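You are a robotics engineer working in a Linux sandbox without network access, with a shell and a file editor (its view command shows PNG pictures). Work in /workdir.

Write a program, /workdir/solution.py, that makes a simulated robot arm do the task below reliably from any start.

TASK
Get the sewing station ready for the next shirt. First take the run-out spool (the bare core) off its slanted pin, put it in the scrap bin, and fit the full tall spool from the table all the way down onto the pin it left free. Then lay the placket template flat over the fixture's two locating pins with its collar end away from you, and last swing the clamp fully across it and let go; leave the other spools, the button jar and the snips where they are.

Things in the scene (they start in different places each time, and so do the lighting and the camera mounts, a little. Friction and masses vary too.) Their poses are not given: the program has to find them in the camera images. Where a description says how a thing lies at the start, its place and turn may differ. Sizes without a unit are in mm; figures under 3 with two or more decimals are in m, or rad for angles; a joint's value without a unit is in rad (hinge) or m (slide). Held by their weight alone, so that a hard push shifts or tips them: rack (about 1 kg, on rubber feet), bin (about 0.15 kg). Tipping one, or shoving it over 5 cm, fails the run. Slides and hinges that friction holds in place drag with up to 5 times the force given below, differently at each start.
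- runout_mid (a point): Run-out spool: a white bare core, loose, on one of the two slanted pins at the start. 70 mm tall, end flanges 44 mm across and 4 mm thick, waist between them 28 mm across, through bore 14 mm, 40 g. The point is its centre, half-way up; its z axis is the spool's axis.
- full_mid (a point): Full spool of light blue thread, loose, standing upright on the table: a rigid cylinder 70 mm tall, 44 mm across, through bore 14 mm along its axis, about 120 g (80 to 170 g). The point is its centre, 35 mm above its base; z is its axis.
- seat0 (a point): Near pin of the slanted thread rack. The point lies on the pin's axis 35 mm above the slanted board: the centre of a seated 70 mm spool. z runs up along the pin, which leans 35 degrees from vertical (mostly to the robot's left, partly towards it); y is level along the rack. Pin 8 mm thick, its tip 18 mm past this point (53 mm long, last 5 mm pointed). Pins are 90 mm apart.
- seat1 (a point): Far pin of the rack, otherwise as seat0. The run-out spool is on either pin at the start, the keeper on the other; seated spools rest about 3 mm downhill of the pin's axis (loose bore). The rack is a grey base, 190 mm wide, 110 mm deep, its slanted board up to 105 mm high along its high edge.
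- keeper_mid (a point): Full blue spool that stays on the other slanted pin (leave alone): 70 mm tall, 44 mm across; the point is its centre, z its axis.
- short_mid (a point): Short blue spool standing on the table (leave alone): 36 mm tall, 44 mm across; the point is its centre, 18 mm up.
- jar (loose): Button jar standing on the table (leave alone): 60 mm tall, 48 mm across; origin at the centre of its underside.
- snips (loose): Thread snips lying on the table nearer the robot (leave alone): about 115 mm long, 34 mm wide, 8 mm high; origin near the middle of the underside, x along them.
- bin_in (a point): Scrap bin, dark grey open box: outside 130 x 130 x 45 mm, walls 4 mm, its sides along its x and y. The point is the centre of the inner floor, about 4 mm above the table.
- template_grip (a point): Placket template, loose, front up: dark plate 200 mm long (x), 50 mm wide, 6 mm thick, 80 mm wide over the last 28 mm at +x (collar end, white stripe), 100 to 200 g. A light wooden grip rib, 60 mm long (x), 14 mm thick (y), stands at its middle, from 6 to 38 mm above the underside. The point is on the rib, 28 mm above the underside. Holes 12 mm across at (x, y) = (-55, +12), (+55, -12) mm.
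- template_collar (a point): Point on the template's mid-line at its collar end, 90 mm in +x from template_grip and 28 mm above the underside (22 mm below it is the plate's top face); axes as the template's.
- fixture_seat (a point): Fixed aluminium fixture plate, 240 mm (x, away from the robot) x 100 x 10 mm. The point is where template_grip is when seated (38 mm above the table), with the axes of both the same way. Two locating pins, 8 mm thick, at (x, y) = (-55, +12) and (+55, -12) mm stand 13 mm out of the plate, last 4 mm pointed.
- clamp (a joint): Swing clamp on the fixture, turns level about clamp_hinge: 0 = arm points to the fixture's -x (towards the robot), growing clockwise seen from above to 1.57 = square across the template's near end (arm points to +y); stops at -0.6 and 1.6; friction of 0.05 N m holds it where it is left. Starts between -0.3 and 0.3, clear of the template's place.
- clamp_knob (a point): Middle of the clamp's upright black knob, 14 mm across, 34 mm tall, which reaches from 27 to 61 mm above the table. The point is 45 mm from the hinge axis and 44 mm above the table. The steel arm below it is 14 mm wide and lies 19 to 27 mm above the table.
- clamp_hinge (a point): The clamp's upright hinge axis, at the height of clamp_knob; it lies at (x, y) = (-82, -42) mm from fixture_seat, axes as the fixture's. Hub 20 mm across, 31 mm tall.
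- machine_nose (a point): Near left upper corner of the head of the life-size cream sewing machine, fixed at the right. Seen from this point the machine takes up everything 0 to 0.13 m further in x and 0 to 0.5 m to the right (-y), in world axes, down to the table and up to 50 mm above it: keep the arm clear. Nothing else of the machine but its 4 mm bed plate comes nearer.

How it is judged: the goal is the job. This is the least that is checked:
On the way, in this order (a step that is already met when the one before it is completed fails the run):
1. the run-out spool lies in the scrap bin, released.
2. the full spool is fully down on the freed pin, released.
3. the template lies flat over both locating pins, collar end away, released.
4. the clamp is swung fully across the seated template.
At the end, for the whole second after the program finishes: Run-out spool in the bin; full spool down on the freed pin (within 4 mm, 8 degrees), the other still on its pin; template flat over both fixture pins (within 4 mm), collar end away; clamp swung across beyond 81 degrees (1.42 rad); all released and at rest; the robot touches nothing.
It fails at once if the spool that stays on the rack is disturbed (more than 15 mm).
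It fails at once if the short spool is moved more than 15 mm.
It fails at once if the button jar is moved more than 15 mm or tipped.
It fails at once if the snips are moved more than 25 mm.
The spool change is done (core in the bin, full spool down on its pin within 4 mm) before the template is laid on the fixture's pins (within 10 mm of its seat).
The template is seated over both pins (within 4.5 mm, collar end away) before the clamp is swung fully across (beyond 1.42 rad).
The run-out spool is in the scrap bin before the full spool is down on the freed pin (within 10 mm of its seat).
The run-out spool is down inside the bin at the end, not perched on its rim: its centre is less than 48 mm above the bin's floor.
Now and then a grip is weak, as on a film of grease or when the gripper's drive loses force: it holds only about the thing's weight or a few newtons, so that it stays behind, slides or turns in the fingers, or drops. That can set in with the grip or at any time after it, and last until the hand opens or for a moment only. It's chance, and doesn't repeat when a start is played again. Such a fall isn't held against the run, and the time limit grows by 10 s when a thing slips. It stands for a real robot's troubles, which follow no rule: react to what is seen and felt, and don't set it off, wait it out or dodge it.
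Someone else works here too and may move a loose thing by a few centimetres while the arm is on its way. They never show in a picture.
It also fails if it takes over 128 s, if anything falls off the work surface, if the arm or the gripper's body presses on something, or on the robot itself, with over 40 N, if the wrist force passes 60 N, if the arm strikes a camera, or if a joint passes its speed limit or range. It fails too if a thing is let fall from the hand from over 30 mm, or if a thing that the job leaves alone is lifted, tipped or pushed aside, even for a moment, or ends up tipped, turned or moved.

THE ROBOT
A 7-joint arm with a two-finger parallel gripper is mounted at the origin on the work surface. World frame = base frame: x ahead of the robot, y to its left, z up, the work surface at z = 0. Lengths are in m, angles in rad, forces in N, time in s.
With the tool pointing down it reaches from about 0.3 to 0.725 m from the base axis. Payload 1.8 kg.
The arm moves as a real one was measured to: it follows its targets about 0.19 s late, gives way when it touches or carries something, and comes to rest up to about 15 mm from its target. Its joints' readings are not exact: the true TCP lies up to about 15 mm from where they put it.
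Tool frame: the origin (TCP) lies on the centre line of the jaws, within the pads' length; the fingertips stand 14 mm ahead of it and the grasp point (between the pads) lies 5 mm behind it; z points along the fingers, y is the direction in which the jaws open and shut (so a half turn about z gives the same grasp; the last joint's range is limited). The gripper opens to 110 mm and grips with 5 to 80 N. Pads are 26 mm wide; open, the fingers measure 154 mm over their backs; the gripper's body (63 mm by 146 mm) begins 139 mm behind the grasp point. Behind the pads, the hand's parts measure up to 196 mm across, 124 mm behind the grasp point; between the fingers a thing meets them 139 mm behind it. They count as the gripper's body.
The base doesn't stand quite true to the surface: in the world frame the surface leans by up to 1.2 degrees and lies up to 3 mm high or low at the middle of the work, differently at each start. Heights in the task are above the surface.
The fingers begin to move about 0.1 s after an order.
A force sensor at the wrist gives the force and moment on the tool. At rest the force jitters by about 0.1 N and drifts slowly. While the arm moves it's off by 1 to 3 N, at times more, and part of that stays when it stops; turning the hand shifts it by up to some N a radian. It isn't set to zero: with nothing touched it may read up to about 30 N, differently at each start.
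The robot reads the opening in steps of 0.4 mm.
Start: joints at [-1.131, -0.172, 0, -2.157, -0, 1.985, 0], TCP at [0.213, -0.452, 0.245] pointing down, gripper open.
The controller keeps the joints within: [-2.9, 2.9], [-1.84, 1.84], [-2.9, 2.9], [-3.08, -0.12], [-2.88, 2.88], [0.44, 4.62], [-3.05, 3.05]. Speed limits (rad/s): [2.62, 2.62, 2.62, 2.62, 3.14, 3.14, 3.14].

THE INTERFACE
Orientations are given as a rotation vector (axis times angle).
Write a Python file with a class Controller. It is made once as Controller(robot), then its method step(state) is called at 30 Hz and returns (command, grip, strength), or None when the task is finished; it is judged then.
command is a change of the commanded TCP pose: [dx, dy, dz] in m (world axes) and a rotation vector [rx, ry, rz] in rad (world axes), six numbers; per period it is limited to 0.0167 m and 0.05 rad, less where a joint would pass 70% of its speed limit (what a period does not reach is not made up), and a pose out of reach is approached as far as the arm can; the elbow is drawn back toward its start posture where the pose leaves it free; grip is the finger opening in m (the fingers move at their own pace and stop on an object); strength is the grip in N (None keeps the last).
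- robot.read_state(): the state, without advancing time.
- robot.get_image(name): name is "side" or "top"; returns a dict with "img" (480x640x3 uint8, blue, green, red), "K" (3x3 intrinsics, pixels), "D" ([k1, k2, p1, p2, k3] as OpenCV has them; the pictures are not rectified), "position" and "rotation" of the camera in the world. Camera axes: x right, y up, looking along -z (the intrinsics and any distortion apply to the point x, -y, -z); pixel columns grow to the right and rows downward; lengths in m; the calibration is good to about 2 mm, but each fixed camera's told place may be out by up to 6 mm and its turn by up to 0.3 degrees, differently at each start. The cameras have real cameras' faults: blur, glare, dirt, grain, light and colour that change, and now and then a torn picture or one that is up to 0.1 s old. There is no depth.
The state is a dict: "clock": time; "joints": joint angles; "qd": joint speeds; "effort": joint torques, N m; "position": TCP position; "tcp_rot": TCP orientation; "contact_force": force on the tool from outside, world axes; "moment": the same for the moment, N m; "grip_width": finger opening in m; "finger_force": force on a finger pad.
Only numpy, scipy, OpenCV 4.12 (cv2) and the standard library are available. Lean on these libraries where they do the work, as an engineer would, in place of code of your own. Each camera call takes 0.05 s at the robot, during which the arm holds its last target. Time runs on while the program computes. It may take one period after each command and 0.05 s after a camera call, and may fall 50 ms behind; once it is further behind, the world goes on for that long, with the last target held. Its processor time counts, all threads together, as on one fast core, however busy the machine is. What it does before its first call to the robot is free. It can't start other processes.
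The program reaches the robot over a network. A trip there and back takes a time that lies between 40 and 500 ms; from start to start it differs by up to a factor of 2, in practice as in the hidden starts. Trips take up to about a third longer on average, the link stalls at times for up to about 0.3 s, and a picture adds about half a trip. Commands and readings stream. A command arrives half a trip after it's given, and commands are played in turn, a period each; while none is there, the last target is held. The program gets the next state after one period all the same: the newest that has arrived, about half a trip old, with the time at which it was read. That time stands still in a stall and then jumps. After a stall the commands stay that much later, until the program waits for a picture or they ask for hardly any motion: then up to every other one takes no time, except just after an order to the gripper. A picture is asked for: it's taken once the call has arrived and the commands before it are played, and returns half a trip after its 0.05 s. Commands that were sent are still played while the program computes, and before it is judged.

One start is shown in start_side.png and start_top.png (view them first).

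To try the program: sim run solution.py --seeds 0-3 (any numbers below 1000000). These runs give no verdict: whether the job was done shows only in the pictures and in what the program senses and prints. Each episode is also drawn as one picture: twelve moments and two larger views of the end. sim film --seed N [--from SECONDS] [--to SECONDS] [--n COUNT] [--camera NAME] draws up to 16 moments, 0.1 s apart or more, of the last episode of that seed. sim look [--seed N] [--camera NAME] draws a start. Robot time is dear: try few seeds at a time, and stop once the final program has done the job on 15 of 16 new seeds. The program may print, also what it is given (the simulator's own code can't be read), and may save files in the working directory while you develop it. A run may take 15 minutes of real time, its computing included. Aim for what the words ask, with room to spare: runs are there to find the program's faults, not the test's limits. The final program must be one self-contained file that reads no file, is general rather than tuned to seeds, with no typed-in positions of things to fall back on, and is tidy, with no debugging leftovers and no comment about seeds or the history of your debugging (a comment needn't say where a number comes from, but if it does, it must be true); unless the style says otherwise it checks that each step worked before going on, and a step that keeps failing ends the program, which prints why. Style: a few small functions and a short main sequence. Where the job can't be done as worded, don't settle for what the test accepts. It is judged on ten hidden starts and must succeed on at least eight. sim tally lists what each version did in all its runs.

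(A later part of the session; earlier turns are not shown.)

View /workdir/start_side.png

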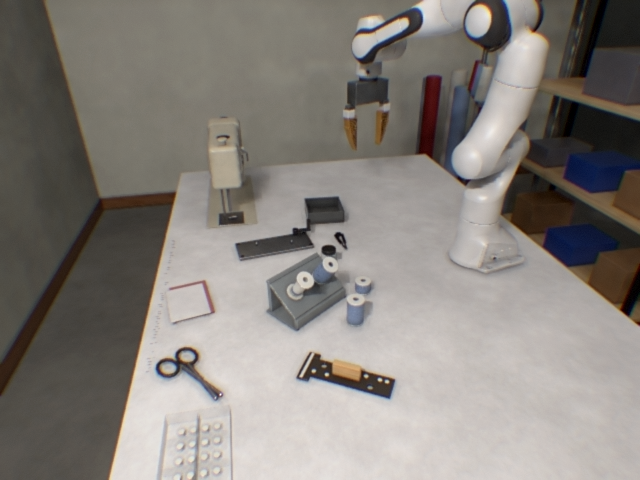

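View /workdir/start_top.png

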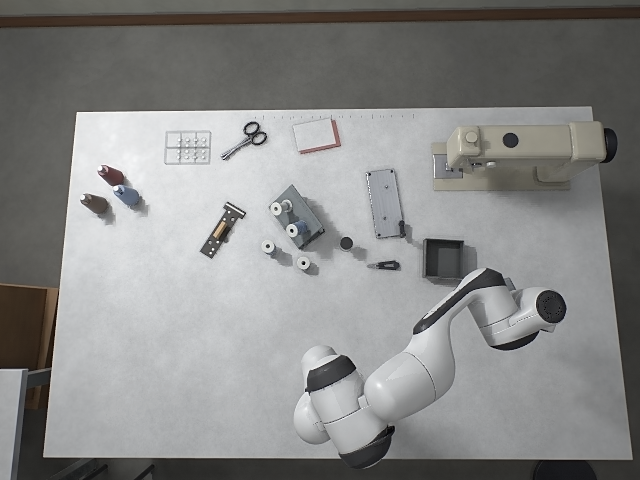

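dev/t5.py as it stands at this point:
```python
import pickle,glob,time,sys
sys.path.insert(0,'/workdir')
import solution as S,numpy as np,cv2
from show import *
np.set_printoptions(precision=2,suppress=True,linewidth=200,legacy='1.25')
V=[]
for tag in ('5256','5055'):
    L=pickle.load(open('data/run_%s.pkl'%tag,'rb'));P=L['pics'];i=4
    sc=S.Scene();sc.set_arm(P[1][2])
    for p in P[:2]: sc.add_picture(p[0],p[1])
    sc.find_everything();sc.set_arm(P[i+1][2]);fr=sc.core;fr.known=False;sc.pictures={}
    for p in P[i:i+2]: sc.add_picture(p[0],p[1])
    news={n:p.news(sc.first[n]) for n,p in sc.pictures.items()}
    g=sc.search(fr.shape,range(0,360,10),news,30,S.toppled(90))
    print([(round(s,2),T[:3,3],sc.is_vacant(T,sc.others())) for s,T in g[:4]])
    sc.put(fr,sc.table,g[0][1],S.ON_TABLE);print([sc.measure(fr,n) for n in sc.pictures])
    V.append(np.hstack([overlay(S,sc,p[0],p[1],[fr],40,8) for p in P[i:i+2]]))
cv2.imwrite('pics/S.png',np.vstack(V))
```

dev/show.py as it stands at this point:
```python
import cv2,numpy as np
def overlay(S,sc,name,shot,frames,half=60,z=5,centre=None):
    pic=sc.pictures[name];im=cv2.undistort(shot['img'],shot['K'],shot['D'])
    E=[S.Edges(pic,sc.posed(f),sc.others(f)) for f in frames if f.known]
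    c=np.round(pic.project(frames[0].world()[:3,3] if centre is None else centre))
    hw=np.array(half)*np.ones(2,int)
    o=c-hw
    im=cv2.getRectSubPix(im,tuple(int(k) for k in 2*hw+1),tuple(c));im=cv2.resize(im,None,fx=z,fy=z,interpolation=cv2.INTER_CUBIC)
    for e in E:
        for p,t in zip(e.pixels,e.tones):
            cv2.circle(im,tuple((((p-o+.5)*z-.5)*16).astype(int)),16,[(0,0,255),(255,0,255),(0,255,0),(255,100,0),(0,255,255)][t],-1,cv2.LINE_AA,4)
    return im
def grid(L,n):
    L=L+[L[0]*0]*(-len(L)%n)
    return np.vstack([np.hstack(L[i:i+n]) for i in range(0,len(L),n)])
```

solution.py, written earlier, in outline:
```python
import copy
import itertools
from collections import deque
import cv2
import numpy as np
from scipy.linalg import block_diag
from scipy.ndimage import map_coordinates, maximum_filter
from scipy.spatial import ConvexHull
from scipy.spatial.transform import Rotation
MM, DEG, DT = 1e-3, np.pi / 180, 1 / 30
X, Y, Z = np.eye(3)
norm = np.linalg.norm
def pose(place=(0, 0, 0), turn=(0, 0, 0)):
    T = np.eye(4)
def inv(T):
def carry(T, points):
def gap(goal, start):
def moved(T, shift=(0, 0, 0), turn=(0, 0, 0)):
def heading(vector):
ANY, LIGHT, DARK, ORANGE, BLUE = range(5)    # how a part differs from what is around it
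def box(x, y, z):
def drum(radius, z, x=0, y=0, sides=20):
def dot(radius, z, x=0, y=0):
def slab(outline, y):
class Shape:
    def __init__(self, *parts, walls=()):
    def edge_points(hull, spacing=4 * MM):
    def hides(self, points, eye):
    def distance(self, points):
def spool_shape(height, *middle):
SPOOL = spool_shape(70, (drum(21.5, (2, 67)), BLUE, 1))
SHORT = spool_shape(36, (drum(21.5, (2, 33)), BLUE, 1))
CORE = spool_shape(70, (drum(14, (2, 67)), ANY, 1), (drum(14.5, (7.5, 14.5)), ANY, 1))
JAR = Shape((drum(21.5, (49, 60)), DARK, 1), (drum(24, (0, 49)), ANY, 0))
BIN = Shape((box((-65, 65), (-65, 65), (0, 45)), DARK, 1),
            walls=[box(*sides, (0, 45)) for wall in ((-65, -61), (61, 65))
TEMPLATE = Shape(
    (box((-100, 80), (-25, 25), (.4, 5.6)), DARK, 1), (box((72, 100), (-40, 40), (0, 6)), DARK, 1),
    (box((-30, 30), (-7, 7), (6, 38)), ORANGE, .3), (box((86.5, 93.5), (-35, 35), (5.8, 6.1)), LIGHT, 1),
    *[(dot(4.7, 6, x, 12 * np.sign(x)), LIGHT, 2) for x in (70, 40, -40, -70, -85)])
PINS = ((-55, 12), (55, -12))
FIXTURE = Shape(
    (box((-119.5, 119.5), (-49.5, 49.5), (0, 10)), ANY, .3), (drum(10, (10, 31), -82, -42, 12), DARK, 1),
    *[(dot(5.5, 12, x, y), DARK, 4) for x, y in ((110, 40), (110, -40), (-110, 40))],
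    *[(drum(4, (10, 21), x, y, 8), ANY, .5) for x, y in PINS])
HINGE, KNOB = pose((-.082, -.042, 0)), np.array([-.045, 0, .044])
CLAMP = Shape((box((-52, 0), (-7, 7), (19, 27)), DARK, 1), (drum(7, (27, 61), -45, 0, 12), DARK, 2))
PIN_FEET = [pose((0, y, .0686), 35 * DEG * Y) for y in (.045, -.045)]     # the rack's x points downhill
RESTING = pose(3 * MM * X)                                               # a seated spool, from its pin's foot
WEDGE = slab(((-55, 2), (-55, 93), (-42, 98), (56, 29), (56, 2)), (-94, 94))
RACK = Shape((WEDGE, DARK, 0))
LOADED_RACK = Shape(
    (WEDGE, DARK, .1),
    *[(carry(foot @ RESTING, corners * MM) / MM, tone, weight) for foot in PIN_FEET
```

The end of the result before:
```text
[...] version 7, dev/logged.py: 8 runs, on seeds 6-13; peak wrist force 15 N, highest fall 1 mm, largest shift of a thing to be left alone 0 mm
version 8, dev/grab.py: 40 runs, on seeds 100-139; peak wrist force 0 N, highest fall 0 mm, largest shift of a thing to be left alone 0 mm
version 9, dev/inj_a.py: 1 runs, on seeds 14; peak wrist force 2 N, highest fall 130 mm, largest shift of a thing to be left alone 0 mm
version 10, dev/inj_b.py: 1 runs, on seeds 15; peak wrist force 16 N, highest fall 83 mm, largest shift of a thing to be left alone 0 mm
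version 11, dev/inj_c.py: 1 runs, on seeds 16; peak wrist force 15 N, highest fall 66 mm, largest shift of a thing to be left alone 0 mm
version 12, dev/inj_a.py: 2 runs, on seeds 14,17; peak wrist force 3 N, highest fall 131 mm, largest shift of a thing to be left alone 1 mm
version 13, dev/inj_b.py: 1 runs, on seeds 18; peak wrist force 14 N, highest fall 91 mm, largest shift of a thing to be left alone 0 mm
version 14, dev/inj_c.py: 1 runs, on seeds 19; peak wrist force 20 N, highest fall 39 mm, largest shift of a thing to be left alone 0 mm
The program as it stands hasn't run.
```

```bash
cd /workdir && export OMP_NUM_THREADS=1 && python3 dev/t5.py && python3 - <<'E'
import pickle,cv2,numpy as np
V=[]
for tag in ('5256','5055'):
    L=pickle.load(open('data/run_%s.pkl'%tag,'rb'));P=L['pics']
    print([p[0] for p in P])
    a=P[0][1]['img'];b=P[4][1]['img']
    d=np.clip(128+(b.astype(float)-a*b.mean()/a.mean())*1.5,0,255).astype(np.uint8)
    V.append(np.hstack([b,d,P[5][1]['img']]))
cv2.imwrite('pics/D.png',np.vstack(V))
E
cat dev/inject.py; ls data/*.pkl | wc -l
```

```text
[(0.16, array([-0.16, -0.16,  0.02]), True), (0.03, array([-0.18, -0.24,  0.02]), True), (0.02, array([0.08, 0.22, 0.02]), False), (0.01, array([0.04, 0.23, 0.02]), False)]
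[(0.5804821686893681, 1.0), (0.49690483252216777, 1.0)]
[(0.2, array([-0.13,  0.08,  0.02]), False), (0.17, array([-0.15, -0.06,  0.02]), True), (0.12, array([-0.11,  0.04,  0.02]), False), (0.08, array([-0.18, -0.06,  0.02]), True)]
[(0.5870803302031418, 0.7558712855780211), (0.3774467730401326, 0.6289496718265437)]
['top', 'side', 'side', 'top', 'top', 'side', 'top', 'side', 'top', 'side', 'top', 'side']
['top', 'side', 'side', 'top', 'top', 'side', 'top', 'side', 'top', 'side', 'top', 'side']


_C2=Controller
class Controller(_C2):
    done=0;n=0
    def step(s,st):
        r=_C2.step(s,st);a=s.arm
        if r is not None and s.done<12 and (s.done or a.load is getattr(s.scene,WHAT) and WHEN(s,a)):
            s.done+=1
            if s.done==1: print('INJECT',a.tcp()[:3,3])
            return r[0],.08,r[2]
        return r
73
```

View /workdir/pics/D.png

View /workdir/pics/S.png

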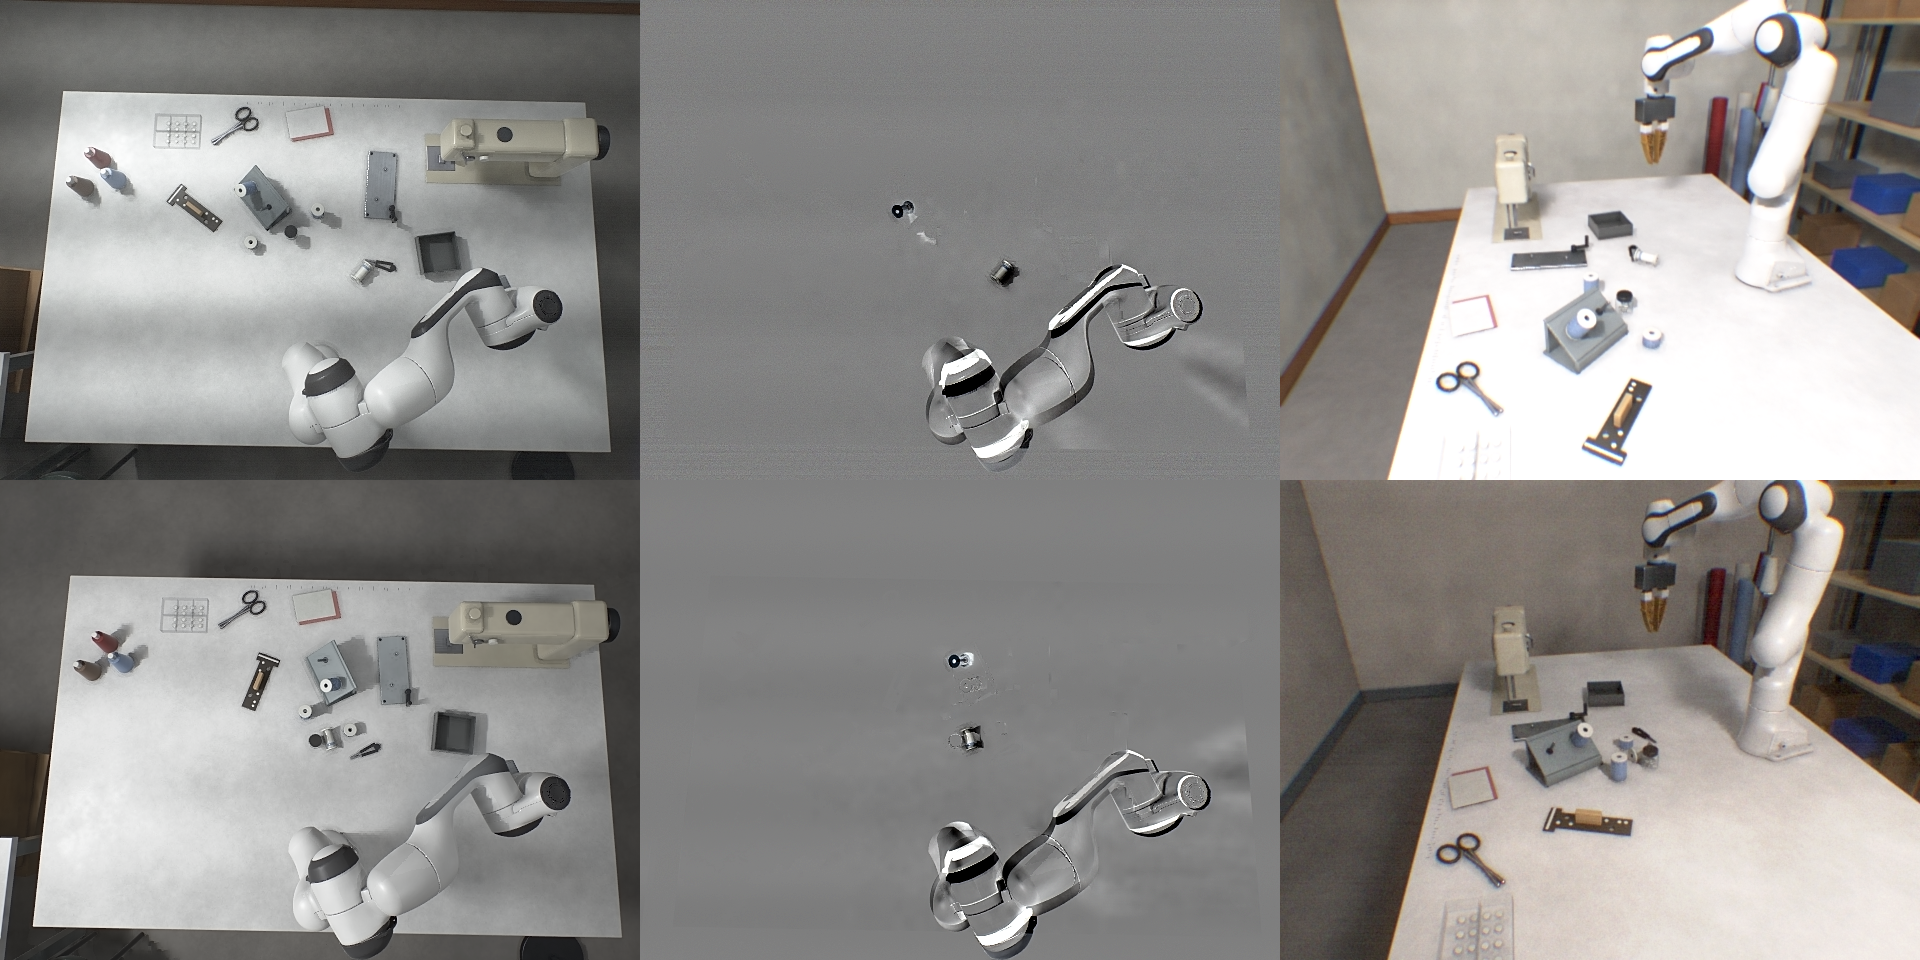

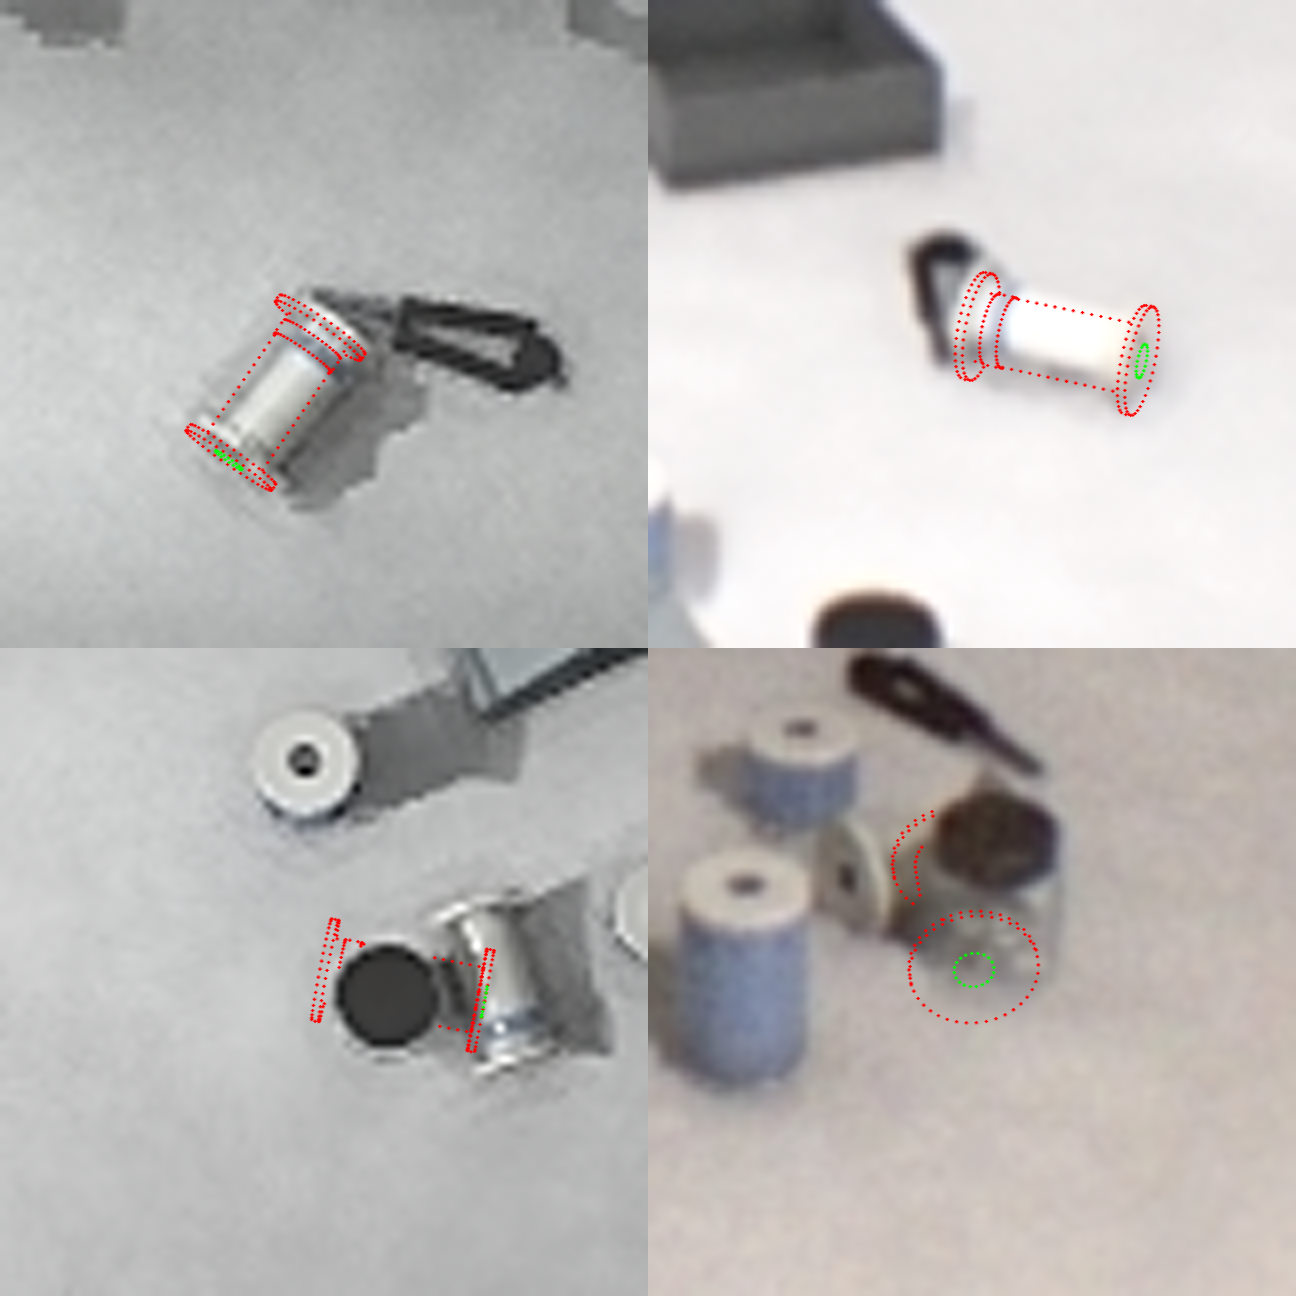

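```bash
cd /workdir && export OMP_NUM_THREADS=1 && cat > dev/t6.py <<'E'
import pickle,glob,time,sys
sys.path.insert(0,'/workdir')
import solution as S,numpy as np,cv2
from show import *
np.set_printoptions(precision=3,suppress=True,linewidth=200,legacy='1.25')
V=[]
for tag in ('5256','5055'):
  for i in (4,6,8):
    L=pickle.load(open('data/run_%s.pkl'%tag,'rb'));P=L['pics']
    sc=S.Scene();sc.set_arm(P[1][2])
    for p in P[:2]: sc.add_picture(p[0],p[1])
    sc.find_everything();sc.set_arm(P[i+1][2]);fr=sc.core;fr.known=False;sc.pictures={}
    for p in P[i:i+2]: sc.add_picture(p[0],p[1])
    news={n:p.news(sc.first[n]) for n,p in sc.pictures.items()}
    g=sc.search(fr.shape,range(0,360,10),news,30,S.toppled(90))
    print(tag,i)
    for s,T in g[:6]:
        print('  ',round(s,2),S.carry(T,.035*S.Z),sc.is_vacant(T,sc.others()),[round(float(sc.survey(fr.shape,T,(0,0),[0],{n:p},sc.others())[0][0]),2) for pp in (news,sc.pictures) for n,p in pp.items()])
E
python3 dev/t6.py
```

```text
5256 4
   0.16 [-0.186 -0.136  0.022] True [0.07, 0.15, 0.09, 0.19]
   0.03 [-0.178 -0.206  0.022] True [-0.04, 0.03, -0.07, -0.08]
   0.02 [0.05  0.212 0.022] False [0.0, 0.0, 0.0, 0.0]
   0.01 [0.034 0.194 0.022] False [0.0, 0.0, 0.0, 0.0]
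   -0.0 [0.052 0.158 0.022] False [-0.01, 0.0, -0.01, 0.0]
   -0.03 [-0.202 -0.484  0.022] True [-0.01, -0.11, -0.01, -0.1]
5256 6
   0.16 [-0.184 -0.132  0.022] True [0.09, 0.08, 0.1, 0.12]
   0.03 [-0.178 -0.208  0.022] True [-0.07, 0.07, -0.08, -0.09]
   0.02 [0.05  0.212 0.022] False [0.0, 0.0, 0.0, 0.0]
   0.01 [0.034 0.194 0.022] False [0.0, 0.0, 0.0, 0.0]
   0.0 [0.044 0.18  0.022] False [0.0, 0.0, 0.0, 0.0]
   0.0 [0.064 0.186 0.022] False [0.0, 0.0, 0.0, 0.0]
5256 8
   0.16 [-0.184 -0.132  0.022] True [0.09, 0.07, 0.1, 0.11]
   0.04 [-0.172 -0.21   0.022] True [-0.04, 0.07, -0.02, -0.1]
   0.02 [0.05  0.212 0.022] False [0.0, 0.0, 0.0, 0.0]
   0.01 [0.034 0.194 0.022] False [0.0, 0.0, 0.0, 0.0]
   -0.0 [0.044 0.176 0.022] False [0.0, 0.0, 0.0, 0.0]
   -0.03 [-0.014  0.188  0.022] False [-0.05, 0.02, -0.05, -0.0]
5055 4
   0.2 [-0.132  0.042  0.022] False [0.21, 0.01, 0.26, 0.05]
   0.17 [-0.144 -0.022  0.022] True [0.18, -0.0, 0.08, 0.01]
   0.12 [-0.144  0.022  0.022] False [0.12, 0.0, 0.07, 0.12]
   0.08 [-0.172 -0.026  0.022] True [0.12, -0.04, 0.03, 0.07]
   0.06 [0.122 0.026 0.022] False [0.07, -0.01, 0.0, -0.01]
   0.05 [-0.09  -0.028  0.022] False [0.01, 0.03, -0.11, 0.02]
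5055 6
   0.21 [-0.132  0.042  0.022] False [0.21, 0.01, 0.27, 0.05]
   0.18 [-0.144 -0.022  0.022] True [0.18, 0.01, 0.08, 0.03]
   0.11 [-0.126 -0.022  0.022] True [0.2, -0.09, 0.17, -0.11]
   0.11 [-0.144  0.022  0.022] False [0.11, -0.0, 0.07, 0.12]
   0.07 [-0.172 -0.026  0.022] True [0.11, -0.04, -0.01, 0.01]
   0.06 [-0.09  -0.028  0.022] False [0.01, 0.05, -0.11, 0.03]
5055 8
   0.22 [-0.132  0.042  0.022] False [0.21, 0.02, 0.26, 0.06]
   0.18 [-0.144 -0.022  0.022] True [0.18, -0.0, 0.08, 0.02]
   0.1 [-0.128 -0.018  0.022] True [0.13, -0.04, 0.13, -0.06]
   0.08 [-0.172 -0.026  0.022] True [0.12, -0.03, -0.0, 0.01]
   0.05 [0.122 0.026 0.022] False [0.07, -0.02, -0.0, -0.02]
   0.04 [-0.092 -0.026  0.022] False [0.02, 0.05, -0.09, 0.02]
```

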